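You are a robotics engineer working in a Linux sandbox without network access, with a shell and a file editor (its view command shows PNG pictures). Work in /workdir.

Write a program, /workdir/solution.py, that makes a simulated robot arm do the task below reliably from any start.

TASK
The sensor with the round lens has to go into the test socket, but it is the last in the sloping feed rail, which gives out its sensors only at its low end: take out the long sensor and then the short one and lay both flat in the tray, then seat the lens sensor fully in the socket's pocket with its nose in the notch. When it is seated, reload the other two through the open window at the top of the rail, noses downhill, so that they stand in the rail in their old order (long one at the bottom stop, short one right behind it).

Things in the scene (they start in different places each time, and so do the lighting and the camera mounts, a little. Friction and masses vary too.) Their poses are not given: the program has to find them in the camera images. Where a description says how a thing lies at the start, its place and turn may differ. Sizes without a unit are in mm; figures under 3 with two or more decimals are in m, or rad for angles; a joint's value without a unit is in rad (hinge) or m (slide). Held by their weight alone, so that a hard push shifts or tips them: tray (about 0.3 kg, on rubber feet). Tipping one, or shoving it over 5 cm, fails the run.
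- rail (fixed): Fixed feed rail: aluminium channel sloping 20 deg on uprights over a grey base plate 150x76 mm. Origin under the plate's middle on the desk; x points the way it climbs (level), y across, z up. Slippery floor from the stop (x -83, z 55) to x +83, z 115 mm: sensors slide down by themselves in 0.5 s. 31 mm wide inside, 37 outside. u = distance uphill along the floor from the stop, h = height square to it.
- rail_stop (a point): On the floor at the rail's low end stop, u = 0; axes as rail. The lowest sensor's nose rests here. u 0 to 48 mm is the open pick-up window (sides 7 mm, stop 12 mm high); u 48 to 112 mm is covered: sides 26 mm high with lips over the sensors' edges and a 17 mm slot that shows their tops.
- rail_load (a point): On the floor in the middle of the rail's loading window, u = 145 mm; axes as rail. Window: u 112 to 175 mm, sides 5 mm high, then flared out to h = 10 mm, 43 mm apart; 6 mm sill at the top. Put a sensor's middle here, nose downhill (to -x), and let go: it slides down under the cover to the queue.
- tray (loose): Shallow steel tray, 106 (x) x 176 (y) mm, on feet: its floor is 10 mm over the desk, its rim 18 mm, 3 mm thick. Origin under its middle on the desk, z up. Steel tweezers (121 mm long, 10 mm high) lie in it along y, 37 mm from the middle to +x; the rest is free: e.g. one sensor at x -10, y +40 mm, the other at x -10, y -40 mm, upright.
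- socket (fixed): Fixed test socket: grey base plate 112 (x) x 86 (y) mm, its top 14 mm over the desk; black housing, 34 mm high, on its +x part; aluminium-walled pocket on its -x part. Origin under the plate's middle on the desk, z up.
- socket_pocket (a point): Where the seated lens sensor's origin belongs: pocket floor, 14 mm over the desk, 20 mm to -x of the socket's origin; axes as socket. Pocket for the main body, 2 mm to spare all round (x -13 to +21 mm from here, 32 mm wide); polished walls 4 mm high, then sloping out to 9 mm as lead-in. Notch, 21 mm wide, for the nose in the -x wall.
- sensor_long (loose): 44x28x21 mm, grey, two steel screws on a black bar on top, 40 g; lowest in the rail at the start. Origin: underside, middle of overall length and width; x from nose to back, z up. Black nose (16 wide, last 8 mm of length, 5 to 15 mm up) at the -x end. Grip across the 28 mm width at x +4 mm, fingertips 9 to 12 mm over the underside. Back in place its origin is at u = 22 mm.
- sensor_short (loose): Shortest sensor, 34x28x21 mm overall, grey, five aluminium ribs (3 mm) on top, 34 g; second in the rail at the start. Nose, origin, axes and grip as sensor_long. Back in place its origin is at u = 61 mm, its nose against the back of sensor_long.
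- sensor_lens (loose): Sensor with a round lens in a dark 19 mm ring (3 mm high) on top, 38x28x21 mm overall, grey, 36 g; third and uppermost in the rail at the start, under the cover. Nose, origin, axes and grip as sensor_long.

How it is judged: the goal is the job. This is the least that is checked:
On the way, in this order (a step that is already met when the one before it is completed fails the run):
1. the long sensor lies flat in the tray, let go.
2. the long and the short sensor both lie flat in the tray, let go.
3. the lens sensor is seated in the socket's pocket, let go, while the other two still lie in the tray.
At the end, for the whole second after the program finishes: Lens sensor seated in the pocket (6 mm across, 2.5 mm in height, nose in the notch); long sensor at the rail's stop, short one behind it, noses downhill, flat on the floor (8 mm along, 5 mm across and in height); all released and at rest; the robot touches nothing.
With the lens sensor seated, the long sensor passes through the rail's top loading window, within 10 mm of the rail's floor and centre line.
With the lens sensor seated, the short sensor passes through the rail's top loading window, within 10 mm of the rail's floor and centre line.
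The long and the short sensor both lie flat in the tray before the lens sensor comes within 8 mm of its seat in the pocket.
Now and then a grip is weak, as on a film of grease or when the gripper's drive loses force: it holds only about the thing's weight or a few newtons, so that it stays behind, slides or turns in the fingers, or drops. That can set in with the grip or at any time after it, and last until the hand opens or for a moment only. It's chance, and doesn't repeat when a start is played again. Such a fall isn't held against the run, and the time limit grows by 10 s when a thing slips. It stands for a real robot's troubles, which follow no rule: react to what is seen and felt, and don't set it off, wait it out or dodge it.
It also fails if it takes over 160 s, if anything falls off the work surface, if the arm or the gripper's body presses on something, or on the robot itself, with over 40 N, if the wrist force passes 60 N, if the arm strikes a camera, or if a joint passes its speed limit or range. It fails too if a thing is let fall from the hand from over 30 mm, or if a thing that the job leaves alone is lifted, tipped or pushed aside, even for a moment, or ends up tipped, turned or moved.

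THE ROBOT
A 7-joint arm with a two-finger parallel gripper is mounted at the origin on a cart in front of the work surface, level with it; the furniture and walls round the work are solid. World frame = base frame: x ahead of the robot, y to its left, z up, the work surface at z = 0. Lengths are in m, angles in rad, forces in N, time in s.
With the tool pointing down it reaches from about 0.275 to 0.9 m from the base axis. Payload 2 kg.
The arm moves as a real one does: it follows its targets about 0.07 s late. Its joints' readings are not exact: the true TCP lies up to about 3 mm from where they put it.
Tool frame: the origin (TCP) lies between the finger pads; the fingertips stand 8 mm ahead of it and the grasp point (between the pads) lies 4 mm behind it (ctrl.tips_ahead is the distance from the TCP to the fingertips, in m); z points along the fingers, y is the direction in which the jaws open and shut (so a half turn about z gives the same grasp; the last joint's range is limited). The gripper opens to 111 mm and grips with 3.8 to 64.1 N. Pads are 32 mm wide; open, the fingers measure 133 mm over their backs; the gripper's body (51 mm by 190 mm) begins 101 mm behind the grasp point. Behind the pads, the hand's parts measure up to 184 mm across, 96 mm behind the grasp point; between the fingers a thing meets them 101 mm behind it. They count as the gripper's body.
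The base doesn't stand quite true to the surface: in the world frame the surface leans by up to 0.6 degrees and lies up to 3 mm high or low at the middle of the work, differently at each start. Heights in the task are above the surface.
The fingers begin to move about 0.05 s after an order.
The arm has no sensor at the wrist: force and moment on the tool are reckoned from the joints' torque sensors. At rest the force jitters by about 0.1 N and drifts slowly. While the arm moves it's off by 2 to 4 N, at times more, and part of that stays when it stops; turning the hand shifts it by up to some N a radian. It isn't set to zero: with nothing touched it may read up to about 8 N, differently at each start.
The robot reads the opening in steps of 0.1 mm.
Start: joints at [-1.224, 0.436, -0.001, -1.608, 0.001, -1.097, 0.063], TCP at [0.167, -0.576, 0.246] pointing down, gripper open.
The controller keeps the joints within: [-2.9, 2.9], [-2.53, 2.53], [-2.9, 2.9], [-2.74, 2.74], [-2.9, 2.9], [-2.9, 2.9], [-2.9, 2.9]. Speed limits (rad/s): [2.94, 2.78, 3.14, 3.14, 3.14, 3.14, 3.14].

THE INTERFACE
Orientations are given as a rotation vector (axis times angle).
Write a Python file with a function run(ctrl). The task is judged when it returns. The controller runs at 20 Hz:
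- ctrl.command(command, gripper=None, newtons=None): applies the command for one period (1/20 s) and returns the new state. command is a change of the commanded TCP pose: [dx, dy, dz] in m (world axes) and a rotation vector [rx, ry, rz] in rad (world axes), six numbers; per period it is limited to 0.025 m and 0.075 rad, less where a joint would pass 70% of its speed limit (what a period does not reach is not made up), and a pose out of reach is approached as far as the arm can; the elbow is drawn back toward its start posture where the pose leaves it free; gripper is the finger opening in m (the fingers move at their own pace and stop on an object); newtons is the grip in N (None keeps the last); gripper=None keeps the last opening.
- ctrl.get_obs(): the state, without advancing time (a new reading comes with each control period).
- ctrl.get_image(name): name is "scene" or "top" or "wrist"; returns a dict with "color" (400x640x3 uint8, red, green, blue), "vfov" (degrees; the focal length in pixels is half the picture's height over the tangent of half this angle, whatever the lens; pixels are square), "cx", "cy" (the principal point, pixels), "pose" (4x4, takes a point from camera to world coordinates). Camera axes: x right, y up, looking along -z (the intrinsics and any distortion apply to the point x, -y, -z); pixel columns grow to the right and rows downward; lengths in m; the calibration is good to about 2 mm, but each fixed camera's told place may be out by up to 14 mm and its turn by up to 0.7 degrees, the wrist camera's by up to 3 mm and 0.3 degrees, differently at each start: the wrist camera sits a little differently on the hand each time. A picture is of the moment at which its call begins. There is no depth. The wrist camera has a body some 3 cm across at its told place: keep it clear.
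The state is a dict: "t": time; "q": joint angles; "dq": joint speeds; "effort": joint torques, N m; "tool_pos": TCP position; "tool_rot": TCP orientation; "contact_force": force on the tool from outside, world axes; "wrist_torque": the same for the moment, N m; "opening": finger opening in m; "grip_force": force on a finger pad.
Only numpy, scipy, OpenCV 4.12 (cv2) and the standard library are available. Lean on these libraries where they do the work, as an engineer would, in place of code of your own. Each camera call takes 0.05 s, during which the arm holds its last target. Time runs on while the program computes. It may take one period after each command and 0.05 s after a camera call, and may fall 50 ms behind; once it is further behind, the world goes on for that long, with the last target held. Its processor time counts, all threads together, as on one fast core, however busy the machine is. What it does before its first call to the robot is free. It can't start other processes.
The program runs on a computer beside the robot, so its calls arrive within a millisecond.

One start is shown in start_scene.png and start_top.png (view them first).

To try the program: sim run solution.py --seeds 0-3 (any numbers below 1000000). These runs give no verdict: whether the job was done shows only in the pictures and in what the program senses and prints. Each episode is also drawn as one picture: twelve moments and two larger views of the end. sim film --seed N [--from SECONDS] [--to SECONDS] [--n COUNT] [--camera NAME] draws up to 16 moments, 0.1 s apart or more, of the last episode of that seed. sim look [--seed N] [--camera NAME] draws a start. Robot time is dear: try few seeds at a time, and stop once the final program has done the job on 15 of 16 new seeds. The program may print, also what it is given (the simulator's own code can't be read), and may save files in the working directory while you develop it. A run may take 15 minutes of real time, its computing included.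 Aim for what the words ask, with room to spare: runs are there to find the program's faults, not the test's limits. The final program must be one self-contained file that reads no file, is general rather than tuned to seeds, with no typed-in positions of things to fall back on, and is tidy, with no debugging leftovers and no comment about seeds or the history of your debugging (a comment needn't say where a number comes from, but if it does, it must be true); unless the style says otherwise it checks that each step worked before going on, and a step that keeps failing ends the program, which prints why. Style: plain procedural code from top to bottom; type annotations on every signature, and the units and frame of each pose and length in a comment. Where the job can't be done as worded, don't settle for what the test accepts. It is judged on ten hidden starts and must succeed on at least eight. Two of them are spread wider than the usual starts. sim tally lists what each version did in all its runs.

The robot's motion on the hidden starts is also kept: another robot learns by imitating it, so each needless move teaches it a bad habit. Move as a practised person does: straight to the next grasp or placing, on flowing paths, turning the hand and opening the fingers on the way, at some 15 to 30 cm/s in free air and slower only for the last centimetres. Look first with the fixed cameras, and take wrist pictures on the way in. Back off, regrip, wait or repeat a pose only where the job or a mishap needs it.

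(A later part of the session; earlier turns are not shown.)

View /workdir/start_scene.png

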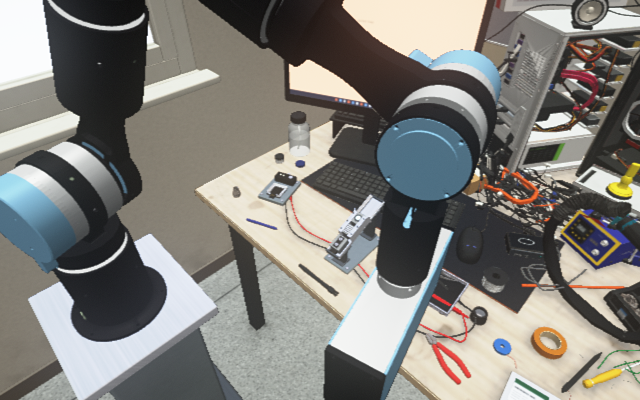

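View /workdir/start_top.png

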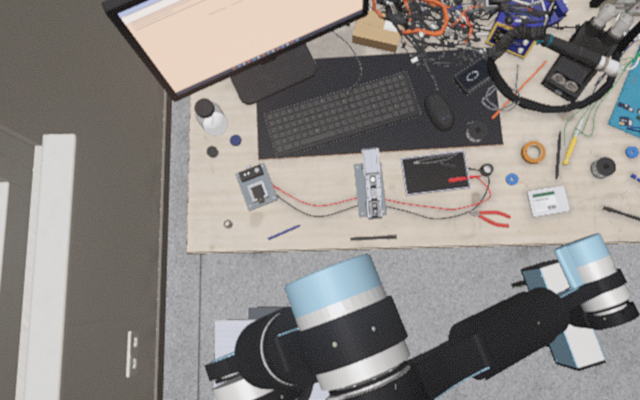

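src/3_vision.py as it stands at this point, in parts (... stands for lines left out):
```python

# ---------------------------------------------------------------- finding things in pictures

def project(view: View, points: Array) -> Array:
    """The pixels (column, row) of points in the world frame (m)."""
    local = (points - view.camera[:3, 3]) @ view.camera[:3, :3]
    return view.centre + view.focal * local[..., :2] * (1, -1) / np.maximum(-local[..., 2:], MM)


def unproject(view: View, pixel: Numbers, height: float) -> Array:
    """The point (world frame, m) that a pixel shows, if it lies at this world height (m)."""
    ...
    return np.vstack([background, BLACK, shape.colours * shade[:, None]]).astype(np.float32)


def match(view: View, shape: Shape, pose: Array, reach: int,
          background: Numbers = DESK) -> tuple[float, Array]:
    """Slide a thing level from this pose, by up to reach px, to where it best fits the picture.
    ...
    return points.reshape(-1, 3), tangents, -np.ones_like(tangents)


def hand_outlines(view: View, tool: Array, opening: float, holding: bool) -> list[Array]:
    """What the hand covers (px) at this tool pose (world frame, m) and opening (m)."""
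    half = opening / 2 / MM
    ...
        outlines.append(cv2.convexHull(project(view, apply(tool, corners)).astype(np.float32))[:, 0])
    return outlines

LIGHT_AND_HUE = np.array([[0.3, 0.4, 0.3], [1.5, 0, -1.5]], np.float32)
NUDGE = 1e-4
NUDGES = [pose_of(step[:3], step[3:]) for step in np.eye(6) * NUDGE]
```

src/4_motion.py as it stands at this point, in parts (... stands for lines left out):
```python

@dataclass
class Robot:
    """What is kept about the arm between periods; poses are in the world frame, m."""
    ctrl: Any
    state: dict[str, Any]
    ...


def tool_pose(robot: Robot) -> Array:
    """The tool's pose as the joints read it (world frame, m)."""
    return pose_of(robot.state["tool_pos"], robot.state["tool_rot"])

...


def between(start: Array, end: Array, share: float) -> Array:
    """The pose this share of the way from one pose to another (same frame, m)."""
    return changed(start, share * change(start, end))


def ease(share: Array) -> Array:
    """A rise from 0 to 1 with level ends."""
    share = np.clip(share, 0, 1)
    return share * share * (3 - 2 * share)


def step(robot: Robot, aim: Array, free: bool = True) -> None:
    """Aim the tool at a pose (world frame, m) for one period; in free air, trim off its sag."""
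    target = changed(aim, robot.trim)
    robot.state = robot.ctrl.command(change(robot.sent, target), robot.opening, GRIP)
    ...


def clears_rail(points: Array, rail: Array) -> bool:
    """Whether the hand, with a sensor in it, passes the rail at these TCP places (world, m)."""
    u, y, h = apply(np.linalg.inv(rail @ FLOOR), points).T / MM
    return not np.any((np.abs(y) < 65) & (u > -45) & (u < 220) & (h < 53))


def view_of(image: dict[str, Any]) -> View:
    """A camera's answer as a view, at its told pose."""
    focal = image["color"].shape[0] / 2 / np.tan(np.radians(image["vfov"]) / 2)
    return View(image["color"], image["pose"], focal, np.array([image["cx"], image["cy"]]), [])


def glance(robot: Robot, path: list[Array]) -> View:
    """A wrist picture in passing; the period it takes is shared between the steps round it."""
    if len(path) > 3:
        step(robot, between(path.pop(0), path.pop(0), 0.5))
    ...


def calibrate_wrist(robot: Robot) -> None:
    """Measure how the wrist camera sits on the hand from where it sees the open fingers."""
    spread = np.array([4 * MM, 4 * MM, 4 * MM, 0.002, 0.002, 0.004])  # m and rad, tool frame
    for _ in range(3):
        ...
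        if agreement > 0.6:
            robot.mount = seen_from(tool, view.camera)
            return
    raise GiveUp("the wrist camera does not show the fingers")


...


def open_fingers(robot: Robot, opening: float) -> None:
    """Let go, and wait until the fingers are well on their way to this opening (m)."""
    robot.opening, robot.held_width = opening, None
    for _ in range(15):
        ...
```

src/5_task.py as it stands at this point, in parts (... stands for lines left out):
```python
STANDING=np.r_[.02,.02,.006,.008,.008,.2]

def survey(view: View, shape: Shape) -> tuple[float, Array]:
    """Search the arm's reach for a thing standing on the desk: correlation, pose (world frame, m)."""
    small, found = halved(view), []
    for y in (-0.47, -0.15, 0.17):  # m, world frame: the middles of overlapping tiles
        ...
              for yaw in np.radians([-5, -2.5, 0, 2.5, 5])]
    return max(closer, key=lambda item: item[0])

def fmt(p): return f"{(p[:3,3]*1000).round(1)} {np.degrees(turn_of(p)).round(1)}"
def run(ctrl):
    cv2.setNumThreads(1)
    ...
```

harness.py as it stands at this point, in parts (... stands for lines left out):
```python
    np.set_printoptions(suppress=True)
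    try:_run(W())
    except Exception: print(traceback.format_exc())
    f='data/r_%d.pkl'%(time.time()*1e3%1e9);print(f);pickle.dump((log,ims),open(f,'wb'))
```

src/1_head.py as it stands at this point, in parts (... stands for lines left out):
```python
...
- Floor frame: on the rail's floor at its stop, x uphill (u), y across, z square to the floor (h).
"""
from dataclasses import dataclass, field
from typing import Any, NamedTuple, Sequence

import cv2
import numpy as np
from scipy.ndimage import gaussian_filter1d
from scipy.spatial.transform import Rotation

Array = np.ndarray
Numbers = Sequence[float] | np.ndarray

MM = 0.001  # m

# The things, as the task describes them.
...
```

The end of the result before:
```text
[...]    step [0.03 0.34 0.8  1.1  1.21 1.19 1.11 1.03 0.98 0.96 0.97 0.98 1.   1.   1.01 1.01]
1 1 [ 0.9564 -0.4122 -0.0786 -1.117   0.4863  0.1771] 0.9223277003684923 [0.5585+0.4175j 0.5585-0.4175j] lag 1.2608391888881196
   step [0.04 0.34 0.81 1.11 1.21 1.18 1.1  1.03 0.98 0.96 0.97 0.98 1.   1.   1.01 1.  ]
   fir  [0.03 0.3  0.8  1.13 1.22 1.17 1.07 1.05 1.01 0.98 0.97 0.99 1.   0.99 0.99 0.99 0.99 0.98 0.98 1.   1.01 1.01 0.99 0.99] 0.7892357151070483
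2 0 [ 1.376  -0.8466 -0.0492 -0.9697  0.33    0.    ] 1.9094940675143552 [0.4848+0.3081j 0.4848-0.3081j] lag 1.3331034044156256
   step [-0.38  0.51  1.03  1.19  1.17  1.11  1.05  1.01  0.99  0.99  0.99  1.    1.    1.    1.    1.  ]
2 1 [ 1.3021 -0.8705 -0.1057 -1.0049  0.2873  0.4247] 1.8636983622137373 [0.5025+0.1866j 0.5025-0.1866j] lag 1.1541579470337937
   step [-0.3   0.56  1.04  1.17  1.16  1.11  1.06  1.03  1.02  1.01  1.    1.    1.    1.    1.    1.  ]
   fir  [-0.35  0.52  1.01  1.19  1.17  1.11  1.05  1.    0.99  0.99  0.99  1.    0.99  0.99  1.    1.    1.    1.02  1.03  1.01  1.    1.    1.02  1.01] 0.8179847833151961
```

```bash
cd /workdir; python3 - <<'E'
s=open('src/3_vision.py').read()
a=s.index('\nLIGHT_AND_HUE =');s=s[:a]+'\n'
s=s.replace('''in pictures

def project''','''in pictures

LIGHT_AND_HUE = np.array([[0.3, 0.4, 0.3], [1.5, 0, -1.5]], np.float32)  # from red, green, blue
NUDGE = 1e-4  # m or rad, for derivatives
NUDGES = [pose_of(row[:3], row[3:]) for row in np.eye(6) * NUDGE]


def project''')
s=s.replace('''def match(''','''def paint(view: View, canvas: Array, shape: Shape, pose: Array) -> Array:
    """A copy of a canvas with a thing at this pose (world frame, m) painted on it."""
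    labels, origin = draw(view._replace(hidden=[]), shape, pose, 3)
    placing = np.c_[3 * np.eye(2), 1 - 3 * origin]
    labels = cv2.warpAffine(labels, placing, canvas.shape[1::-1],
                            flags=cv2.INTER_NEAREST | cv2.WARP_INVERSE_MAP)
    canvas = canvas.copy()
    canvas[labels > 0] = palette(shape, pose, DESK)[labels[labels > 0]]
    return canvas


def match(''')
a=s.index('def hand_outlines')
s=s[:a]+'''def hand_blocks(opening: float) -> Array:
    """The x, y and z ranges (m, tool frame) of the fingers and the body at this opening (m)."""
    half = opening / 2 / MM
    return MM * np.array([((-17, 17), (half - 1, half + 12), (-95, 9)),
                          ((-17, 17), (-half - 12, 1 - half), (-95, 9)),
                          ((-26, 26), (-97, 97), (-160, -102))])


def outline_of(view: View, tool: Array, block: Array) -> Array:
    """What a block (ranges in m, tool frame) covers (px) at this tool pose (world frame, m)."""
    corners = np.stack(np.meshgrid(*block), axis=-1).reshape(-1, 3)
    return cv2.convexHull(project(view, apply(tool, corners)).astype(np.float32))[:, 0]

'''
open('src/3_vision.py','w').write(s)
s=open('src/2_shapes.py').read()
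s+='''
SHAPES = {name: shape_of(sensor_faces(name)) for name in LENGTH}
SHAPES |= {"socket": shape_of(socket_faces()), "tray": shape_of(tray_faces())}
RAILS = {queue: shape_of(rail_faces(queue)) for queue in
         [("long", "short", "lens"), ("short", "lens"), ("lens",), (), ("long",), ("long", "short")]}

'''
open('src/2_shapes.py','w').write(s)
E
cat > src/4_motion.py <<'E'

# ---------------------------------------------------------------- moving the arm

PERIOD = 0.05  # s
SPEED, ACCELERATION, TURN_RATE = 0.28, 0.9, 0.9  # m/s, m/s^2, rad/s, in free air
CREEP = 0.008  # m/s, when feeling for a surface
LIFT = 35 * MM  # m, straight out of and into a place, along the fingers
GRIP = 12.0  # N; light enough that a sensor gives way in the fingers if it is set down hard
GAPE = 20 * MM  # m, by which the open fingers are wider than what they take
TOUCH = 4.0  # N, a rise in force along the fingers that means contact
RESPONSE = np.array([-2, -5, -6, -4, 8, 28, 45, 29, 7]) / 100  # the last aims' shares in the TCP
DOWN = pose_of(turn=(np.pi, 0, 0))  # the tool pointing down, in a frame whose z is up


@dataclass
class Robot:
    """What is kept about the arm between periods; poses are in the world frame, m."""
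    ctrl: Any
    state: dict[str, Any]
    aims: list[Array]  # where the tool was meant to be, period by period
    sent: Array  # the target that the controller holds
    forces: list[Array] = field(default_factory=list)  # N, as read period by period
    trim: Array = field(default_factory=lambda: np.zeros(6))  # m and rad, added to the aim
    path: list[Array] = field(default_factory=list)  # the aims to come
    mount: Array = field(default_factory=lambda: np.eye(4))  # the wrist camera, tool frame
    last_stop: Array | None = None  # where the fingers last reached into something
    opening: float | None = None  # m, as ordered
    held_width: float | None = None  # m, between the fingers while they hold a sensor


class Mishap(Exception):
    """A step did not work; it may on another try."""


class GiveUp(Exception):
    """The job cannot go on."""


def tool_pose(robot: Robot) -> Array:
    """The tool's pose as the joints read it (world frame, m)."""
    return pose_of(robot.state["tool_pos"], robot.state["tool_rot"])


def backed_off(tool: Array, distance: float) -> Array:
    """A tool pose (any frame, m) drawn back along the fingers by a distance (m)."""
    return tool @ pose_of((0, 0, -distance))


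def between(start: Array, end: Array, share: float) -> Array:
    """The pose this share of the way from one pose to another (same frame, m)."""
    return changed(start, share * change(start, end))


def apart(first: Array, second: Array) -> float:
    """The distance (m) between the origins of two poses given in the same frame."""
    return float(np.linalg.norm(first[:3, 3] - second[:3, 3]))


def ease(share: Array) -> Array:
    """A rise from 0 to 1 with level ends."""
    share = np.clip(share, 0, 1)
    return share * share * (3 - 2 * share)


def bearing(pose: Array) -> float:
    """The direction (rad) in which a pose (world frame) lies from the robot's base."""
    return float(np.arctan2(pose[1, 3], pose[0, 3]))


def attitude(tool: Array) -> Array:
    """Yaw, pitch and roll (rad, world frame) from pointing down, on the wrist's side of its stop."""
    angles = Rotation.from_matrix((tool @ DOWN)[:3, :3]).as_euler("ZYX")
    angles[0] = (angles[0] - bearing(tool) + np.pi) % (2 * np.pi) - np.pi + bearing(tool)
    return angles


def step(robot: Robot, aim: Array, free: bool = True) -> None:
    """Aim the tool at a pose (world frame, m) for one period; in free air, trim off its sag."""
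    target = changed(aim, robot.trim)
    robot.state = robot.ctrl.command(change(robot.sent, target), robot.opening, GRIP)
    robot.sent = target
    robot.aims.append(aim)
    robot.forces.append(robot.state["contact_force"])
    if free:
        due = between(robot.aims[-2], robot.aims[-3], 0.3)
        due[:3, 3] = RESPONSE @ np.array(robot.aims[-len(RESPONSE):])[:, :3, 3]
        speed = apart(aim, robot.aims[-3]) / (2 * PERIOD)  # m/s
        robot.trim += 0.2 / (1 + (speed / 0.1) ** 2) * change(tool_pose(robot), due)


def clears_rail(points: Array, rail: Array) -> bool:
    """Whether the hand, with a sensor in it, passes the rail at these TCP places (world, m)."""
    u, y, h = apply(np.linalg.inv(rail @ FLOOR), points).T / MM
    from_ends = np.linalg.norm(points[:, None, :2] - points[[0, -1], :2], axis=2).min(axis=1)  # m
    return not np.any((np.abs(y) < 65) & (u > -45) & (u < 220) & (h < 53) & (from_ends > 10 * MM))


def plan(start: Array, goal: Array, rail: Array, rise: float, descent: float) -> list[Array]:
    """Tool poses, one per period: out by rise (m), over in an arc, in by descent (m); world frame."""
    out, over = backed_off(start, rise)[:3, 3], backed_off(goal, descent)[:3, 3]
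    t = np.linspace(0, 1, 120)[:, None]
    bow = min(0.25 * np.linalg.norm((over - out)[:2]), 25 * MM)  # m, over the straight parts
    lowest = max(out[2] + bow * (rise > 0), over[2] + bow * (descent > 0))  # m, world height
    for top in lowest + np.arange(0, 0.25, 0.01):
        first = out - start[:3, 2] * (top - out[2])
        second = over - goal[:3, 2] * (top - over[2])
        arc = (1 - t) ** 3 * out + 3 * t * (1 - t) * ((1 - t) * first + t * second) + t ** 3 * over
        if clears_rail(arc, rail):
            break
    points = np.vstack([start[:3, 3], arc, goal[:3, 3]])
    angles = attitude(start) + ease(np.vstack([0, t, 1])) * (attitude(goal) - attitude(start))

    # Pace the path along its length (m), in which a turn counts as the way that takes as long.
    pieces = np.maximum(np.linalg.norm(np.diff(points, axis=0), axis=1),
                        np.linalg.norm(np.diff(angles, axis=0), axis=1) * SPEED / TURN_RATE)
    way = np.r_[0, np.cumsum(pieces + 1e-9)]
    even, gap = np.linspace(0, way[-1], 200, retstep=True)
    track = make_interp_spline(way, np.c_[points, angles], k=1)(even)
    bends = np.linalg.norm(np.diff(track[:, :3], 2, axis=0), axis=1) / gap ** 2  # 1/m
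    bends = gaussian_filter1d(np.pad(bends, 1, "edge"), 3) + 1e-6
    speeds = np.minimum(np.sqrt(ACCELERATION / bends), SPEED)
    speeds = np.minimum(speeds, np.minimum(0.04 + 10 * even, 0.012 + 5 * even[::-1]))
    for order in (range(1, len(even)), range(len(even) - 2, -1, -1)):
        for i in order:
            speeds[i] = min(speeds[i], np.sqrt(speeds[i - order.step] ** 2 + 2 * ACCELERATION * gap))
    times = np.r_[0, np.cumsum(2 * gap / (speeds[1:] + speeds[:-1]))]
    ticks = np.arange(-2 * PERIOD, times[-1] + 3 * PERIOD, PERIOD).clip(0, times[-1])
    rows = make_interp_spline(times, track, k=1)(ticks)

    # Rounding the path off in time keeps the arm from swaying; its ends are then put back.
    smooth = gaussian_filter1d(rows, 2.2, axis=0, mode="nearest")
    smooth += np.linspace(rows[0] - smooth[0], rows[-1] - smooth[-1], len(rows))
    turns = Rotation.from_euler("ZYX", smooth[:, 3:]).as_rotvec()
    return [pose_of(place, turn) @ DOWN for place, turn in zip(smooth[1:, :3], turns[1:])]


def bend(path: list[Array], goal: Array) -> list[Array]:
    """What is left of a path, led smoothly to a corrected goal (world frame, m)."""
    correction = change(path[-1], goal)
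    needed = np.linalg.norm(correction[:3]) / (2 * MM) + np.linalg.norm(correction[3:]) / 0.015
    count = max(len(path), int(needed))
    places = np.linspace(0, len(path) - 1, count)
    shares = ease(np.arange(1, count + 1) / (0.5 * count))
    return [changed(between(path[int(i)], path[int(np.ceil(i))], i % 1), share * correction)
            for i, share in zip(places, shares)]


def head_for(robot: Robot, goal: Array, rail: Array, descent: float = LIFT) -> None:
    """Lay a path to a goal, or correct the one under way (world frame, m; descent in m)."""
    start = robot.aims[-1]
    ahead = seen_from(start, goal)
    if robot.path:
        robot.path = bend(robot.path, goal)
    elif np.linalg.norm(ahead[:2, 3]) < 5 * MM and np.linalg.norm(turn_of(ahead)) < 0.1:
        robot.path = plan(start, goal, rail, 0, 0)
    else:
        risen = LIFT if robot.last_stop is None else apart(start, robot.last_stop)  # m
        robot.path = plan(start, goal, rail, max(LIFT - risen, 0), descent)


def brake(robot: Robot) -> None:
    """Drop the path and bring the arm to rest along the way it is going."""
    if robot.path:
        pace = change(robot.aims[-3], robot.aims[-1]) / 2
        robot.path = []
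        for share in (0.75, 0.5, 0.25, 0.1, 0):
            step(robot, changed(robot.aims[-1], share * pace))


def check_grip(robot: Robot) -> None:
    """Raise a mishap if the fingers have closed on from the sensor they held."""
    if robot.held_width is not None and robot.state["opening"] < robot.held_width - 3 * MM:
        robot.opening, robot.held_width = robot.held_width + GAPE, None
        raise Mishap("it slipped out of the fingers")


def touched(robot: Robot) -> bool:
    """Whether something has just begun to press along the fingers; if so, stop and ease off."""
    tool = tool_pose(robot)
    if (np.median(robot.forces[-8:], axis=0) - robot.forces[-1]) @ tool[:3, 2] < TOUCH:
        return False
    robot.path = []
    overshoot = seen_from(tool, robot.aims[-1])[2, 3]  # m
    step(robot, backed_off(robot.aims[-1], overshoot + 0.5 * MM), free=False)
    return True


def follow(robot: Robot, short_of: float = 0.0) -> None:
    """Go along the path until this far (m) from its end, or until the hand meets something."""
    while robot.path and apart(robot.path[0], robot.path[-1]) >= short_of:
        arriving = apart(robot.path[0], robot.path[-1]) < 25 * MM
        step(robot, robot.path.pop(0))
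        check_grip(robot)
        if arriving and touched(robot):
            return


def creep(robot: Robot, depth: float) -> None:
    """Feel forward along the fingers until they meet something, by at most depth (m)."""
    start = robot.aims[-1]
    for travel in np.linspace(0, depth, int(depth / (CREEP * PERIOD)) + 2)[1:]:
        step(robot, backed_off(start, -travel))
        check_grip(robot)
        if touched(robot):
            return


def close_fingers(robot: Robot, width: float) -> None:
    """Grip, and check that the fingers press firmly on something of this width (m)."""
    robot.opening, robot.last_stop = 0.0, robot.aims[-1]
    for _ in range(12):
        before = robot.state["opening"]  # m
        step(robot, robot.aims[-1], free=before > width + 6 * MM)
        if before - robot.state["opening"] < 0.3 * MM and robot.state["grip_force"] > GRIP / 2:
            if abs(robot.state["opening"] - width) < 3 * MM:
                robot.held_width = robot.state["opening"]
                return
    open_fingers(robot, width + GAPE)
    raise Mishap("the fingers got no firm grip on it")


def open_fingers(robot: Robot, opening: float) -> None:
    """Let go, and wait until the fingers are well on their way to this opening (m)."""
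    robot.opening, robot.held_width, robot.last_stop = opening, None, robot.aims[-1]
    for _ in range(15):
        step(robot, robot.aims[-1], free=False)
        if robot.state["opening"] > opening - 0.8 * GAPE:
            return


def view_of(image: dict[str, Any]) -> View:
    """A camera's answer as a view, at its told pose."""
    focal = image["color"].shape[0] / 2 / np.tan(np.radians(image["vfov"]) / 2)
    return View(image["color"], image["pose"], focal, np.array([image["cx"], image["cy"]]), [])


def glance(robot: Robot) -> View:
    """A wrist picture in passing; the period it takes is shared between the steps round it."""
    if len(robot.path) > 3:
        step(robot, between(robot.path.pop(0), robot.path.pop(0), 0.5))
    robot.state = robot.ctrl.get_obs()
    check_grip(robot)
    tool = tool_pose(robot)
    view = view_of(robot.ctrl.get_image("wrist"))._replace(camera=tool @ robot.mount)
    robot.aims.append(robot.aims[-1])
    return view._replace(hidden=[outline_of(view, tool, block)
                                 for block in hand_blocks(robot.state["opening"])])


def calibrate_wrist(robot: Robot) -> None:
    """Measure how the wrist camera sits on the hand from where it sees the open fingers."""
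    spread = np.array([4 * MM, 4 * MM, 4 * MM, 0.002, 0.002, 0.004])  # m and rad, tool frame
    for _ in range(3):
        robot.state = robot.ctrl.get_obs()
        view = view_of(robot.ctrl.get_image("wrist"))
        agreement, tool = fit_edges([view], [finger_edges(robot.state["opening"])],
                                    tool_pose(robot), spread, (10, 6, 3, 2, 1.5))
        if agreement > 0.6:
            robot.mount = seen_from(tool, view.camera)
            return
    raise GiveUp("the wrist camera does not show the fingers")

E
sed -i 's/^from scipy.ndimage import gaussian_filter1d/from scipy.interpolate import make_interp_spline\nfrom scipy.ndimage import gaussian_filter1d/' src/1_head.py
rm src/5_task.py
cat > src/5_scene.py <<'E'

# ---------------------------------------------------------------- keeping track of the scene

# How far a pose may be out when it is measured: m along and rad about the thing's own x, y, z.
STANDING = np.array([20 * MM, 20 * MM, 6 * MM, 0.008, 0.008, 0.2])  # a fixture on the desk
LYING = np.array([5 * MM, 5 * MM, 0.3 * MM, 0.005, 0.005, 0.1])  # a sensor on a known floor
PINCHED = np.array([3 * MM, 0.5 * MM, 0.3 * MM, 0.005, 0.3, 0.01])  # a sensor in the fingers
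LOOSE = np.array([8 * MM, 8 * MM, 8 * MM, 0.2, 0.2, 0.2])  # a sensor that fell

GRASP = pose_of((4 * MM, 0, 19.5 * MM)) @ DOWN  # the tool, sensor frame, m: fingertips 11.5 mm up
CARRIED = MM * np.array([(-28, 20), (-15, 15), (-3, 21)])  # what a held sensor fills, tool frame, m


@dataclass
class Scene:
    """Where things are thought to be."""
    poses: dict[str, Array]  # world frame, m: the fixtures, and the sensors lying outside the queue
    queue: list[str]  # the sensors in the rail, lowest first
    bare: View  # the top camera's first picture, with the fixtures painted out
    rough: set[str]  # the fixtures that only the top camera has seen


def shape_in(scene: Scene, name: str) -> Shape:
    """What a thing looks like at present."""
    return RAILS[tuple(scene.queue)] if name == "rail" else SHAPES[name]


def survey(view: View, shape: Shape) -> tuple[float, Array]:
    """Search the arm's reach for a thing standing on the desk: correlation, pose (world frame, m)."""
    small, found = halved(view), []
    for y in (-0.47, -0.15, 0.17):  # m, world frame: the middles of overlapping search tiles
        for yaw in np.radians(np.arange(-45, 46, 10)):
            found.append(match(small, shape, pose_of((0.5, y, 0), (0, 0, yaw)), 36))
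    closer = [match(view, shape, pose @ pose_of(turn=(0, 0, yaw)), 4)
              for _, pose in sorted(found, key=SCORE)[-4:]
              for yaw in np.radians([-5, -2.5, 0, 2.5, 5])]
    return max(closer, key=SCORE)


def look_around(ctrl: Any) -> Scene:
    """Find the rail, the socket and the tray with the top camera."""
    for _ in range(3):
        top = view_of(ctrl.get_image("top"))
        scene = Scene({}, ["long", "short", "lens"], top, {"rail", "socket", "tray"})
        covered = np.zeros(top.picture.shape, np.float32)
        for name in sorted(scene.rough):
            score, pose = survey(top, shape_in(scene, name))
            if score > 0.5:
                scene.poses[name] = pose
                covered = paint(top, covered, shape_in(scene, name), pose)
        if len(scene.poses) == len(scene.rough):
            gaps = cv2.distanceTransform(np.uint8(covered[..., 0] == 0), cv2.DIST_L2, 3)  # px
            picture = top.picture.copy()
            picture[gaps < 3] = np.median(picture[(gaps >= 3) & (gaps < 10)], axis=0)
            scene.bare = top._replace(picture=picture)
            return scene
    raise GiveUp(f"the top camera does not show the {' or the '.join(scene.rough - set(scene.poses))}")


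def measure_fixture(view: View, scene: Scene, name: str) -> bool:
    """Correct a fixture's pose from a wrist picture; whether it was made out."""
    shape, before = shape_in(scene, name), scene.poses[name]
    first = len(scene.rough) == 3
    pose = match(view, shape, before, 45 if first else 16)[1] if name in scene.rough else before
    agreement, pose = fit([view], shape, pose, STANDING)
    if name in scene.rough:
        agreement, pose = fit([view], shape, pose, STANDING)
    if agreement < 0.55:
        return False
    if first:  # the top camera's error is much the same for all that it saw
        error = pose_of((*change(before, pose)[:2], 0))
        scene.poses = {other: error @ scene.poses[other] for other in scene.poses}
        scene.bare = scene.bare._replace(camera=error @ scene.bare.camera)
    scene.poses[name] = pose
    scene.rough.discard(name)
    return True


def sensor_near(view: View, name: str, pose: Array) -> Array | None:
    """A sensor's pose, if the picture shows it within a few mm of this one (world frame, m)."""
    score, pose = match(view, SHAPES[name], pose, 6, CASING)
    agreement, pose = fit([view], SHAPES[name], pose, LYING, CASING, (2, 1.5, 1.5))
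    LOG("near", name, round(score, 2), round(agreement, 2))
    return pose if score > 0.55 and agreement > 0.7 else None


def sensor_in_hand(robot: Robot, view: View, name: str) -> tuple[float, Array]:
    """How well the held sensor's edges were made out, and its pose (tool frame, m)."""
    tool = view.camera @ np.linalg.inv(robot.mount)
    pose = match(view, SHAPES[name], tool @ np.linalg.inv(GRASP), 5, CASING)[1]
    agreement, pose = fit([view], SHAPES[name], pose, PINCHED, CASING, (2, 1.5, 1.5))
    return agreement, seen_from(tool, pose)


def free_floor(view: View, rail: Array) -> float:
    """From where on uphill (u, m) the floor of the rail (world frame, m) is seen to be empty."""
    along = np.arange(170, 0, -1) * MM
    lines = np.stack(np.broadcast_arrays(along, MM * np.array([[-3], [0], [3]]), 0), axis=-1)
    light = sample(view.picture, project(view, apply(rail @ FLOOR, lines))).mean(axis=2).max(axis=0)
    dark = np.flatnonzero(light < 0.6 * np.percentile(light, 85))
    return float(along[dark[0]]) if len(dark) else 0.0

E
cat > src/6_recover.py <<'E'

# ---------------------------------------------------------------- when a sensor has gone astray

CENTRE = pose_of((2 * MM, 0, 10 * MM))  # a sensor's middle, its own frame, m
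RESTS = [pose_of(turn=np.pi / 2 * np.array(axis)) for axis in  # the ways it can lie on a face
         [(0, 0, 0), (1, 0, 0), (-1, 0, 0), (2, 0, 0), (0, 1, 0), (0, -1, 0)]]
ROLL_PICK, ROLL_PUT = np.radians(22), np.radians(48)  # rad: the hand's opposite leans in a roll


def overlook(robot: Robot, scene: Scene, point: Array, aside: float = 0.0) -> View:
    """Go to a picture of a point (world frame, m) from above, this far (m) to its left."""
    frame = pose_of((point[0], point[1], max(point[2] + 0.1, 0.13)))
    frame = frame @ pose_of(turn=(0, 0, bearing(frame))) @ pose_of((-35 * MM, aside, 0))
    if abs(seen_from(scene.poses["rail"], frame)[1, 3]) < 0.11:
        frame[2, 3] = max(frame[2, 3], 0.18)  # m, well over the rail
    head_for(robot, frame @ DOWN, scene.poses["rail"], descent=0)
    follow(robot)
    return glance(robot)


def expected_picture(view: View, scene: Scene) -> tuple[Array, Array]:
    """The picture, evened out to the shapes' colours, and what it would show with no stray sensor."""
    square = np.array([unproject(view, pixel, 0) for pixel in
                       np.array([(0, 0), (600, 0), (600, 300), (0, 300)])])
    warp = cv2.getPerspectiveTransform(np.float32(project(scene.bare, square)),
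                                       np.float32(project(view, square)))
    desk = sample(scene.bare.picture, project(scene.bare, scene.poses["tray"][None, None, :3, 3]))
    expected = cv2.warpPerspective(np.float32(scene.bare.picture * (DESK / desk)), warp,
                                   view.picture.shape[1::-1])
    for name in sorted(scene.poses, key=lambda name: (name == "rail", name in LENGTH)):
        expected = paint(view, expected, shape_in(scene, name), scene.poses[name])
    wood = np.abs(expected - DESK).max(axis=2) < 25
    return np.float32(view.picture * (DESK / np.median(view.picture[wood], axis=0))), expected


def odd_spots(view: View, picture: Array, expected: Array, near: Array) -> list[Array]:
    """The pixels round which the picture holds the most unexpected grey, near a point (world, m)."""
    hues, expected_hues = (cv2.transform(each, LIGHT_AND_HUE) for each in (picture, expected))
    slack = np.ones((5, 5))
    excess = np.maximum(hues - cv2.dilate(expected_hues, slack),
                        cv2.erode(expected_hues, slack) - hues).max(axis=2)
    odd = np.clip((excess - 15) / 30, 0, 1) * (np.ptp(picture, axis=2) < 35)
    for outline in view.hidden:
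        cv2.fillConvexPoly(odd, outline.round().astype(np.int32), 0)
    offsets = np.indices(odd.shape)[::-1] - project(view, near)[:, None, None]  # px
    odd = cv2.GaussianBlur(odd, (0, 0), 9) / (1 + (np.hypot(*offsets) / 200) ** 2)
    spots, least = [], 0.3 * odd.max()
    while len(spots) < 3 and odd.max() > least:
        spot = cv2.minMaxLoc(odd)[3]
        spots.append(np.array(spot))
        cv2.circle(odd, spot, 25, 0, -1)
    return spots


def surface_at(view: View, scene: Scene, pixel: Array) -> Array:
    """The surface (pose, world frame, m) under a sensor whose middle shows at this pixel."""
    rail, socket, tray = (scene.poses[name] for name in ("rail", "socket", "tray"))
    surfaces = [(rail @ FLOOR, (48, 112), 22, 26),  # frame; in it: x range, half width, height, mm
                (rail @ FLOOR, (-10, 48), 22, 15 if scene.queue else 0),
                (rail @ FLOOR, (112, 180), 22, 0), (socket, (20, 52), 33, 34),
                (socket, (-56, 56), 43, 14), (tray, (-53, 53), 88, 10), (rail, (-75, 75), 38, 8),
                (rail, (-np.inf, np.inf), np.inf, 0)]
    for frame, (low, high), half_width, height in surfaces:
        x, y, _ = unproject(view._replace(camera=seen_from(frame, view.camera)), pixel,
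                            height * MM + HEIGHT / 2) / MM
        if low < x < high and abs(y) < half_width:
            break
    return frame @ pose_of(MM * np.array([x, y, height]))


def resting(name: str, surface: Array, turn: Array) -> Array:
    """A sensor on a surface's origin (world frame, m), with this turn in the surface's frame."""
    pose = turn @ np.linalg.inv(CENTRE)
    return surface @ pose_of((0, 0, -apply(pose, SHAPES[name].corners)[..., 2].min())) @ pose


def explains(view: View, picture: Array, expected: Array, name: str, pose: Array) -> float:
    """How many pixels' worth of the unexpected a sensor at this pose (world, m) accounts for."""
    painted = paint(view, expected, SHAPES[name], pose)
    covered = painted[..., 0] != expected[..., 0]
    before, after = (np.minimum(np.linalg.norm((each[covered] - picture[covered]) @ LIGHT_AND_HUE.T,
                                               axis=1) / 60, 1) for each in (expected, painted))
    return float(np.sum(before - after))


def spot_sensor(view: View, scene: Scene, name: str, near: Array) -> list[tuple[float, Array]]:
    """Rated guesses at a stray sensor's pose from one picture, best last (world frame, m)."""
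    picture, expected = expected_picture(view, scene)
    guesses = []
    for pixel in odd_spots(view, picture, expected, near):
        surface = surface_at(view, scene, pixel)
        ground = ground_colour(view, expected, surface)
        for rest in RESTS:
            tries = [match(view, SHAPES[name], resting(name, surface, pose_of(turn=(0, 0, yaw)) @ rest),
                           12, ground) for yaw in np.radians(np.arange(0, 360, 15))]
            for _, pose in sorted(tries, key=SCORE)[-3:]:
                for _ in range(2):
                    pose = fit([view], SHAPES[name], pose, LOOSE / 2, ground)[1]
                guesses.append((explains(view, picture, expected, name, pose), pose))
    return sorted(guesses, key=SCORE)


def ground_colour(view: View, expected: Array, pose: Array) -> Array:
    """The colour that prevails round a pose (world frame, m) in the expected picture."""
    around = project(view, pose[:3, 3]) + np.indices((9, 9)).T * 5 - 20  # px
    return np.median(sample(expected, around), axis=(0, 1))


def pin_down(views: Sequence[View], scene: Scene, name: str,
             guesses: Sequence[Array]) -> tuple[float, Array]:
    """The best rated pose (world frame, m) from two views, given guesses from the first."""
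    pictures = [expected_picture(view, scene) for view in views]
    results = []
    for pose in guesses:
        ground = ground_colour(views[0], pictures[0][1], pose)
        other = match(views[1], SHAPES[name], pose, 10, ground)[1]
        rays = np.array([(each @ CENTRE - view.camera)[:3, 3]
                         for each, view in zip((pose, other), views)])
        depth = np.linalg.lstsq(rays.T, change(pose, other)[:3], rcond=None)[0][0]
        pose = pose_of(depth * rays[0]) @ pose
        for _ in range(3):
            agreement, pose = fit(views, SHAPES[name], pose, LOOSE, ground)
        explained = sum(explains(view, *both, name, pose) for view, both in zip(views, pictures))
        results.append((explained * (1 + agreement) / 4, pose))
    return max(results, key=SCORE)


def search(robot: Robot, scene: Scene, name: str, near: Array) -> Array:
    """Look for a sensor that was lost near a point, and return its pose (world frame, m)."""
    robot.opening = 0.11  # m: the fingers then hide least
    for shift in ((0, 0, 0), (-0.06, 0.1, 0), (-0.06, -0.1, 0)):  # m, world frame
        first = overlook(robot, scene, near + shift)
        guesses = [pose for score, pose in spot_sensor(first, scene, name, near)[-8:] if score > 80]
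        if guesses:
            side = 1 if seen_from(first.camera, guesses[-1])[0, 3] < 0 else -1
            second = overlook(robot, scene, guesses[-1][:3, 3], side * 0.06)
            score, pose = pin_down([first, second], scene, name, guesses)
            LOG("found", round(score), FMT(pose), "first", FMT(guesses[-1]))
            KEEP((first, second, scene, name, near))
            if score > 80:
                return pose
    raise GiveUp(f"the {name} sensor was lost and cannot be found")


def hand_fits(scene: Scene, tool: Array, opening: float, but: str) -> bool:
    """Whether the wrist reaches a tool pose (world frame, m) with the open (m) hand clear of all."""
    yaw, pitch, roll = attitude(tool)
    if abs(yaw - bearing(tool)) > 2.6 - 1.5 * np.hypot(pitch, roll):
        return False
    wrist = MM * np.array([((-50, 105), (-50, 50), (-400, -160))])  # with the camera, tool frame
    blocks = np.vstack([hand_blocks(opening), wrist])
    for name in scene.poses.keys() - {but}:
        corners = apply(seen_from(tool, scene.poses[name]), shape_in(scene, name).corners[:, :4])
        points = np.linspace(corners, np.roll(corners, 1, axis=1), 20).reshape(-1, 1, 3)
        if ((points > blocks[..., 0]) & (points < blocks[..., 1])).all(axis=2).any():
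            return False
    return True


def spare_places(scene: Scene, near: Array) -> list[Array]:
    """Bare spots on the desk, roomy ones close to a point first (poses, world frame, m)."""
    pitch = 4 * MM  # m, of a grid over the arm's easy reach
    grid = np.stack(np.meshgrid(np.arange(0.3, 0.68, pitch), np.arange(-0.55, 0.3, pitch), 0),
                    axis=-1)[:, :, 0]
    colours = sample(scene.bare.picture, project(scene.bare, grid)).astype(float)
    desk = sample(scene.bare.picture, project(scene.bare, scene.poses["tray"][None, None, :3, 3]))
    wood = np.uint8(np.abs(colours / desk - 1).max(axis=2) < 0.2)
    room = cv2.distanceTransform(np.pad(wood, 1), cv2.DIST_L2, 3)[1:-1, 1:-1] * pitch  # m
    merit = np.minimum(room, 0.05) - 0.05 * np.linalg.norm(grid - near, axis=2)
    places = []
    for _ in range(12):
        column, row = cv2.minMaxLoc(merit)[3]
        cv2.circle(merit, (column, row), 10, -1.0, -1)
        if room[row, column] > 28 * MM:
            place = pose_of(grid[row, column] + (0, 0, scene.poses["rail"][2, 3]))
            places.append(place @ pose_of(turn=(0, 0, bearing(place))))
    return places


def other_grasps(name: str, pose: Array) -> list[tuple[Array, float, list[Array]]]:
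    """Ways to take a sensor at this pose (world frame, m) so as to lay it down better, best first.

    Each is the tool (sensor frame, m), the width gripped (m) and the turns (in the frame of a
    spare place) with which the sensor may be let go.
    """
    x, y, z = axes = np.eye(3)
    index = np.argmax(np.abs(pose[2, :3]))
    up = axes[index] * np.sign(pose[2, index])  # sensor frame
    extent = np.array([LENGTH[name], WIDTH, HEIGHT])  # m
    rolls = [] if up @ z > 0 else [x, -x] if up @ z < 0 else [np.cross(up, z)]
    options = [(sign * axis, sign) for axis in rolls for sign in (1, -1)]
    options += [(sign * axis, 0) for axis in (y, x, z) if axis @ up == 0 for sign in (1, -1)]
    grasps = []
    for jaws, lean in options:
        middle = np.array([4 * MM * (1 - abs(jaws @ x)) * (1 - abs(up @ x)), 0, HEIGHT / 2])
        tips = middle + up * ((9 if up @ z > 0 else 12) * MM - extent[index] / 2)  # m
        plumb = pose_of(tips)
        plumb[:3, :3] = np.c_[np.cross(up, jaws), jaws, -up]
        grasp = backed_off(plumb @ pose_of(turn=(0, lean * ROLL_PICK, 0)), 8 * MM)
        hands = [pose_of(turn=(0, 0, yaw)) @ DOWN @ pose_of(turn=(0, -lean * ROLL_PUT, 0))
                 for yaw in ((1.3, -1.3) if lean else (0, 1.5, -1.5))]
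        turns = [hand @ pose_of(turn=-turn_of(grasp)) for hand in hands]
        grasps.append((grasp, np.abs(jaws) @ extent, sorted(turns, key=lambda turn: -turn[0, 0])))
    return grasps


def feel_down(robot: Robot, scene: Scene, tool: Array, doubt: float) -> None:
    """Set the held sensor down by touch, from doubt (m) over this tool pose (world frame, m)."""
    head_for(robot, backed_off(tool, doubt), scene.poses["rail"])
    follow(robot)
    creep(robot, doubt + 8 * MM)
    open_fingers(robot, robot.held_width + GAPE)


def take_stray(robot: Robot, scene: Scene, name: str, grasp: Array, width: float) -> None:
    """Feel the way onto a stray sensor and grip it: the tool (sensor frame, m), the width (m)."""
    robot.opening = width + GAPE
    head_for(robot, backed_off(scene.poses[name] @ grasp, 12 * MM), scene.poses["rail"])
    follow(robot)
    creep(robot, 12 * MM)
    close_fingers(robot, width)


def lay_out(robot: Robot, scene: Scene, name: str) -> None:
    """Move a sensor that cannot be taken as it lies to a bare spot, rolling it toward upright."""
    pose = scene.poses[name]
    places = spare_places(scene, pose[:3, 3])
    for grasp, width, turns in other_grasps(name, pose):
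        if hand_fits(scene, pose @ grasp, width + GAPE, name):
            for place, turn in product(places, turns):
                tool = resting(name, place, turn) @ grasp
                if hand_fits(scene, tool, width + GAPE, name) and over_desk(scene, tool):
                    LOG("lay out", FMT(pose @ grasp @ DOWN), FMT(tool @ DOWN), width)
                    take_stray(robot, scene, name, grasp, width)
                    del scene.poses[name]
                    feel_down(robot, scene, tool, 10 * MM)
                    scene.poses[name] = search(robot, scene, name, place[:3, 3])
                    return
    raise GiveUp(f"the {name} sensor lies where the fingers cannot reach it")


def over_desk(scene: Scene, tool: Array) -> bool:
    """Whether the wrist stays over the stretch of desk that is worked on (world frame, m)."""
    return bool(-0.6 < backed_off(tool, 0.35)[1, 3] < 0.3)

E
cat > src/7_job.py <<'E'

# ---------------------------------------------------------------- the job

TRIES = 5  # for each move of a sensor
CLEARANCE = {"tray": 1 * MM, "socket": 1 * MM, "rail": 1.8 * MM}  # m, under a sensor when let go
LOAD = FLOOR @ pose_of((145 * MM, 0, 0))  # a sensor in the loading window, rail frame, m
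WITHDRAWN = FLOOR @ pose_of((120 * MM, 0, 105 * MM)) @ DOWN  # the tool at the end, rail frame, m


def sensor_pose(scene: Scene, name: str) -> Array:
    """Where a sensor is, in the rail or out of it (world frame, m)."""
    if name in scene.queue:
        return scene.poses["rail"] @ FLOOR @ queue_poses(scene.queue)[scene.queue.index(name)]
    return scene.poses[name]


def take(robot: Robot, scene: Scene, name: str) -> None:
    """Go to a sensor at the rail's stop or in the tray, looking on the way in, and grip it."""
    robot.opening = WIDTH + GAPE
    head_for(robot, sensor_pose(scene, name) @ GRASP, scene.poses["rail"])
    for distance in (0.16, 0.055) if "rail" in scene.rough else (0.055,):  # m, from the grasp
        follow(robot, distance)
        view = glance(robot)
        seen = name not in scene.queue or measure_fixture(view, scene, "rail")
        head_for(robot, sensor_pose(scene, name) @ GRASP, scene.poses["rail"])
    pose = sensor_near(view, name, sensor_pose(scene, name)) if seen else None
    if pose is None:
        follow(robot, 0.035)
        pose = sensor_near(glance(robot), name, sensor_pose(scene, name))
    if pose is None or "rail" in scene.rough:
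        raise Mishap("it does not show where it should be")
    if name not in scene.queue:
        scene.poses[name] = pose
        head_for(robot, pose @ GRASP, scene.poses["rail"])
    follow(robot)
    close_fingers(robot, WIDTH)
    LOG("grip", FMT(seen_from(pose @ GRASP, tool_pose(robot))))


def put(robot: Robot, scene: Scene, name: str, fixture: str, place: Array) -> None:
    """Carry the held sensor to a place (pose in a fixture's frame, m) and let it go there."""
    goal = backed_off(place @ GRASP, CLEARANCE[fixture])  # the tool, fixture frame, m
    gripped = sensor_in_hand(robot, glance(robot), name)[1]
    doubt = 0.0  # m, by which the sensor may hang lower than it was gripped
    head_for(robot, scene.poses[fixture] @ goal, scene.poses["rail"])
    for distance in (0.1, 0.05):  # m, from the place
        follow(robot, distance)
        view = glance(robot)
        agreement, held = sensor_in_hand(robot, view, name)
        slid, turned = apart(gripped @ CENTRE, held @ CENTRE), abs(change(gripped, held)[4])  # m, rad
        carried = outline_of(view, tool_pose(robot), CARRIED)
        measure_fixture(view._replace(hidden=view.hidden + [carried]), scene, fixture)
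        LOG("hand", round(agreement, 2), round(slid / MM, 2), round(turned, 3), fixture, FMT(scene.poses[fixture]))
        if agreement < 0.55 or slid > 4 * MM or turned > 0.25:
            doubt = 20 * MM
        elif slid > 0.8 * MM or turned > 0.07:
            doubt = max(doubt, 9 * MM)
        head_for(robot, backed_off(scene.poses[fixture] @ goal, doubt), scene.poses["rail"])
    if fixture in scene.rough:
        raise Mishap(f"the {fixture} does not show where it should be")
    if doubt > 10 * MM and fixture != "tray":
        brake(robot)
        for spare in spare_places(scene, robot.state["tool_pos"]):
            if hand_fits(scene, spare @ GRASP, WIDTH + GAPE, name):
                feel_down(robot, scene, spare @ GRASP, doubt)
                raise Mishap("it turned in the fingers")
    if doubt:
        print(f"The {name} sensor has shifted in the fingers: setting it down by touch.")
        feel_down(robot, scene, scene.poses[fixture] @ goal, doubt)
    else:
        follow(robot)
        open_fingers(robot, WIDTH + GAPE)
    LOG("let go", FMT(seen_from(scene.poses[fixture] @ goal, tool_pose(robot))))


def lies_at(scene: Scene, pose: Array, fixture: str, place: Array) -> bool:
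    """Whether a sensor's pose (world frame, m) is as good as a place (a fixture's frame, m)."""
    error = seen_from(scene.poses[fixture] @ place, pose)
    across, height, angle = (12 * MM, 4 * MM, 0.25) if fixture == "tray" else (3 * MM, 2 * MM, 0.13)
    return bool(fixture != "rail" and np.abs(error[:2, 3]).max() < across
                and abs(error[2, 3]) < height and np.linalg.norm(turn_of(error)) < angle)


def check_put(robot: Robot, scene: Scene, name: str, fixture: str, place: Array) -> None:
    """While the hand rises, check that the sensor took its place (a fixture's frame, m)."""
    while apart(robot.aims[-1], robot.last_stop) < 20 * MM and len(robot.path) > 4:
        step(robot, robot.path.pop(0))
    view = glance(robot)
    if fixture == "rail":
        LOG("floor", free_floor(view, scene.poses["rail"]))
        if free_floor(view, scene.poses["rail"]) > 115 * MM:
            raise Mishap("it did not slide under the rail's cover")
        scene.queue.append(name)
        return
    pose = sensor_near(view, name, scene.poses[fixture] @ place)
    LOG("lies", pose is not None and FMT(seen_from(scene.poses[fixture] @ place, pose)))
    if pose is None or not lies_at(scene, pose, fixture, place):
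        raise Mishap(f"it does not lie right in the {fixture}")
    scene.poses[name] = pose


def queued(view: View, scene: Scene, queue: Sequence[str]) -> bool:
    """Whether a picture of the whole rail shows just these sensors in it, the first at the stop."""
    lowest = scene.poses["rail"] @ FLOOR @ queue_poses(queue)[0]
    end = sum(LENGTH[name] for name in queue)  # m, from the stop
    LOG("floor", free_floor(view, scene.poses["rail"]), end)
    return (sensor_near(view, queue[0], lowest) is not None
            and abs(free_floor(view, scene.poses["rail"]) - end) < 5 * MM)


def view_rail(robot: Robot, scene: Scene) -> View:
    """Withdraw to where the whole rail is in sight, and take a picture."""
    head_for(robot, scene.poses["rail"] @ WITHDRAWN, scene.poses["rail"], descent=0)
    follow(robot)
    view = glance(robot)
    measure_fixture(view, scene, "rail")
    return view


def forget(scene: Scene, name: str) -> None:
    """Strike a sensor from where it was."""
    scene.queue = [other for other in scene.queue if other != name]
    scene.poses.pop(name, None)


def find_again(robot: Robot, scene: Scene, name: str, was: Array, reloading: bool) -> bool:
    """After a mishap, enter where a sensor is now; whether it has strayed from was (world, m)."""
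    rail, lost_at = scene.poses["rail"], tool_pose(robot)
    forget(scene, name)
    if apart(lost_at, was @ GRASP) < 60 * MM:
        open_fingers_fully(robot)
        pose = sensor_near(glance(robot), name, was)
        if pose is not None:
            if apart(pose, rail @ FLOOR @ queue_poses([name])[0]) < 4 * MM:
                scene.queue.insert(0, name)
            else:
                scene.poses[name] = pose
            return False
    if reloading and apart(lost_at, rail @ LOAD) < 0.1:
        if queued(view_rail(robot, scene), scene, scene.queue + [name]):
            scene.queue.append(name)
            return False
    over_rail = abs(seen_from(rail, lost_at)[1, 3]) < 25 * MM
    below = (*lost_at[:2, 3], lost_at[2, 3] - 40 * MM if over_rail else 0)  # m, world frame
    scene.poses[name] = search(robot, scene, name, np.array(below))
    return True


def open_fingers_fully(robot: Robot) -> None:
    """Wait until the fingers have all but reached the opening that was ordered."""
    for _ in range(10):
        if robot.state["opening"] < robot.opening - 5 * MM:
            step(robot, robot.aims[-1])


def transfer(robot: Robot, scene: Scene, name: str, fixture: str, place: Array,
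             then: str | None) -> None:
    """Move a sensor to a place (a fixture's frame, m), and set off for the next sensor, if any."""
    strayed = False
    for _ in range(TRIES):
        try:
            if robot.held_width is None:
                was = sensor_pose(scene, name)
                for _ in range(3):
                    if strayed and not hand_fits(scene, was @ GRASP, WIDTH + GAPE, name):
                        lay_out(robot, scene, name)
                        was = scene.poses[name]
                if not strayed:
                    take(robot, scene, name)
                elif hand_fits(scene, was @ GRASP, WIDTH + GAPE, name):
                    take_stray(robot, scene, name, GRASP, WIDTH)
                else:
                    raise GiveUp(f"the {name} sensor cannot be stood upright")
                was = sensor_pose(scene, name)
                forget(scene, name)
            put(robot, scene, name, fixture, place)
            if then:
                head_for(robot, sensor_pose(scene, then) @ GRASP, scene.poses["rail"])
            else:
                head_for(robot, scene.poses["rail"] @ WITHDRAWN, scene.poses["rail"], descent=0)
            check_put(robot, scene, name, fixture, place)
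            return
        except Mishap as mishap:
            reason = f"moving the {name} sensor to the {fixture}, {mishap}"
            print(f"At {robot.state['t']:.1f} s, {reason}.")
        brake(robot)
        if "rail" in scene.rough or robot.held_width is not None:
            unseen = "rail" if "rail" in scene.rough else fixture
            measure_fixture(overlook(robot, scene, scene.poses[unseen][:3, 3]), scene, unseen)
            continue
        strayed = find_again(robot, scene, name, was, fixture == "rail")
        if fixture == "rail" and name in scene.queue:
            return
        if lies_at(scene, sensor_pose(scene, name), fixture, place):
            return
    raise GiveUp(f"{TRIES} tries failed; in the last, {reason}")


def run(ctrl: Any) -> None:
    """Do the job."""
    cv2.setNumThreads(1)
    state = ctrl.get_obs()
    start = pose_of(state["tool_pos"], state["tool_rot"])  # world frame, m
    robot = Robot(ctrl, state, [start] * len(RESPONSE), start)
    try:
        scene = look_around(ctrl)
        calibrate_wrist(robot)

        # The long sensor gets the tray's far half, so that the short one need not pass over it.
        far = -np.sign(seen_from(scene.poses["tray"], scene.poses["rail"])[1, 3])
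        far_half = pose_of((-10 * MM, far * 35 * MM, 10 * MM))  # tray frame, m
        near_half = pose_of((-10 * MM, -far * 35 * MM, 10 * MM))  # tray frame, m

        transfer(robot, scene, "long", "tray", far_half, then="short")
        transfer(robot, scene, "short", "tray", near_half, then="lens")
        transfer(robot, scene, "lens", "socket", POCKET, then="long")
        transfer(robot, scene, "long", "rail", LOAD, then="short")
        transfer(robot, scene, "short", "rail", LOAD, then=None)
        if not any(queued(view_rail(robot, scene), scene, scene.queue) for _ in range(3)):
            raise GiveUp("the reloaded sensors are not seen to stand at the rail's stop")
        print("Done: the lens sensor is seated and the rail is reloaded.")
    except (GiveUp, Mishap) as reason:
        print(f"Stopped: {reason}.")
E
sed -i 's/^from typing import/from itertools import product\nfrom operator import itemgetter\nfrom typing import/; s/^MM = 0.001  # m/MM = 0.001  # m\nSCORE = itemgetter(0)  # sorts (score, pose) pairs/' src/1_head.py
cat > harness.py <<'E'

import copy
_T=[0];_K=[]
def LOG(*a): print('  %.2f'%_T[0],*a)
def FMT(p): return f"{(p[:3,3]*1000).round(1)} {np.degrees(turn_of(p)).round(1)}"
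def KEEP(x): _K.append((tuple(x[0]),tuple(x[1]),copy.deepcopy((x[2].poses,x[2].queue,tuple(x[2].bare),x[2].rough)),x[3],x[4]))
DROPS={}   # grip number -> periods after closing at which the harness opens the fingers
_run=run
def run(ctrl):
    import pickle,time,traceback
    log=[];ims=[];st=dict(n=0,k=0,g=None)
    class W:
        tips_ahead=ctrl.tips_ahead
        def get_obs(s): return ctrl.get_obs()
        def command(s,c,gripper=None,newtons=None):
            if gripper==0 and st['g']!=0: st['n']+=1;st['k']=0
            st['g']=gripper;st['k']+=1
            if gripper==0 and 0<=st['k']-DROPS.get(st['n'],1e9)<3: gripper=.032
            o=ctrl.command(c,gripper,newtons);log.append((o,np.array(c),gripper));_T[0]=o['t'];return o
        def get_image(s,n):
            o=ctrl.get_obs();im=ctrl.get_image(n);ims.append(dict(im,obs=o,name=n));return im
    np.set_printoptions(suppress=True)
    try:_run(W())
    except BaseException: print(traceback.format_exc())
    f='data/r_%d.pkl'%(time.time()*1e3%1e9);print(f);pickle.dump((log,ims),open(f,'wb'))
    if _K: pickle.dump(_K,open(f.replace('r_','k_'),'wb'))
E
cat src/*.py harness.py > dev.py; time sim run dev.py --seeds 12
```

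```text
seed 12: stopped at 43.45 s: the arm or the gripper's body pressed on something with over 40 N (43.45 s, 7.61 s of it while the program computed)
  peaks (forces smoothed over 0.04 s; joint_speed as a share of its limit): {'wrist_N': 43.0, 'joint_speed': 0.73}
  printed:
      2.40 near long 0.8 0.77
      3.40 grip [1.1 1.1 1.1] [-0.1  0.   0.6]
      5.05 hand 0.52 1.3 0.103 tray [438.4  43.7  -1.4] [-0.1  0.1  1.8]
      5.20 hand 0.49 1.21 0.098 tray [438.4  43.9  -1.5] [-0.   0.   1.7]
    The long sensor has shifted in the fingers: setting it down by touch.
      9.00 let go [0.1 0.  1.5] [-0. -0. -0.]
      9.35 near long 0.82 0.52
      9.35 lies False
    At 9.3 s, moving the long sensor to the tray, it does not lie right in the tray.
      13.18 found 297 [332.1  25.6  29.3] [   3.4 -105.8   -5.6] first [332.4  25.5  22.2] [  0.4 -96.8   3.3]
      13.18 lay out [319.8  26.3  23.2] [  5.3 -37.9  -2.4] [386.9  24.6  17.1] [-32.9  40.   73.9] 0.028
    At 17.7 s, moving the long sensor to the tray, the fingers got no firm grip on it.
      17.75 near long 0.29 0.39
      22.28 found 96 [284.2  70.  -26. ] [ 6.3 20.3 91.3] first [304.7  65.8  20.1] [152.1  92.7  -1.8]
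    At 27.5 s, moving the long sensor to the tray, the fingers got no firm grip on it.
      27.52 near long 0.14 0.39
      33.56 found 276 [260.5  30.8  -7.7] [-147.3   90.4   22.6] first [263.3  30.1  21.9] [179.9   0.3  -2.5]
      33.56 lay out [257.6  29.7  -9. ] [ 19.6 -14.9  23.5] [387.4  37.1  22.1] [-32.9  40.   73.9] 0.044
    At 37.9 s, moving the long sensor to the tray, the fingers got no firm grip on it.
      37.94 near long -0.14 0.38
      42.17 found 382 [245.7  -3.   36.2] [-164.4   -0.     1.8] first [243.4  -5.7  19.7] [-176.4   -1.1    1.2]
      42.17 lay out [245.6  -5.5  33.9] [ 30.4 -28.4  86.2] [388.    5.2  22.1] [-31.   41.   69.6] 0.044
    Traceback (most recent call last):
      File "/workdir/dev.py", line 1297, in run
        try:_run(W())
            ~~~~^^^^^
      File "/workdir/dev.py", line 1265, in run
        transfer(robot, scene, "long", "tray", far_half, then="short")
        ~~~~~~~~^^^^^^^^^^^^^^^^^^^^^^^^^^^^^^^^^^^^^^^^^^^^^^^^^^^^^^
      File "/workdir/dev.py", line 1217, in transfer
        lay_out(robot, scene, name)
        ~~~~~~~^^^^^^^^^^^^^^^^^^^^
      File "/workdir/dev.py", line 1040, in lay_out
        take_stray(robot, scene, name, grasp, width)
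        ~~~~~~~~~~^^^^^^^^^^^^^^^^^^^^^^^^^^^^^^^^^^
      File "/workdir/dev.py", line 1025, in take_stray
        follow(robot)
        ~~~~~~^^^^^^^
      File "/workdir/dev.py", line 634, in follow
        step(robot, robot.path.pop(0))
        ~~~~^^^^^^^^^^^^^^^^^^^^^^^^^^
      File "/workdir/dev.py", line 522, in step
        robot.state = robot.ctrl.command(change(robot.sent, target), robot.opening, GRIP)
                      ~~~~~~~~~~~~~~~~~~^^^^^^^^^^^^^^^^^^^^^^^^^^^^^^^^^^^^^^^^^^^^^^^^^
      File "/workdir/dev.py", line 1293, in command
        o=ctrl.command(c,gripper,newtons);log.append((o,np.array(c),gripper));_T[0]=o['t'];return o
    Over: ended
    
    data/r_218678521.pkl
seed 12 drawn, picture: /workdir/pics/film_7_12.png
1 run

real	1m35.636s
user	0m0.042s
sys	0m0.009s
```

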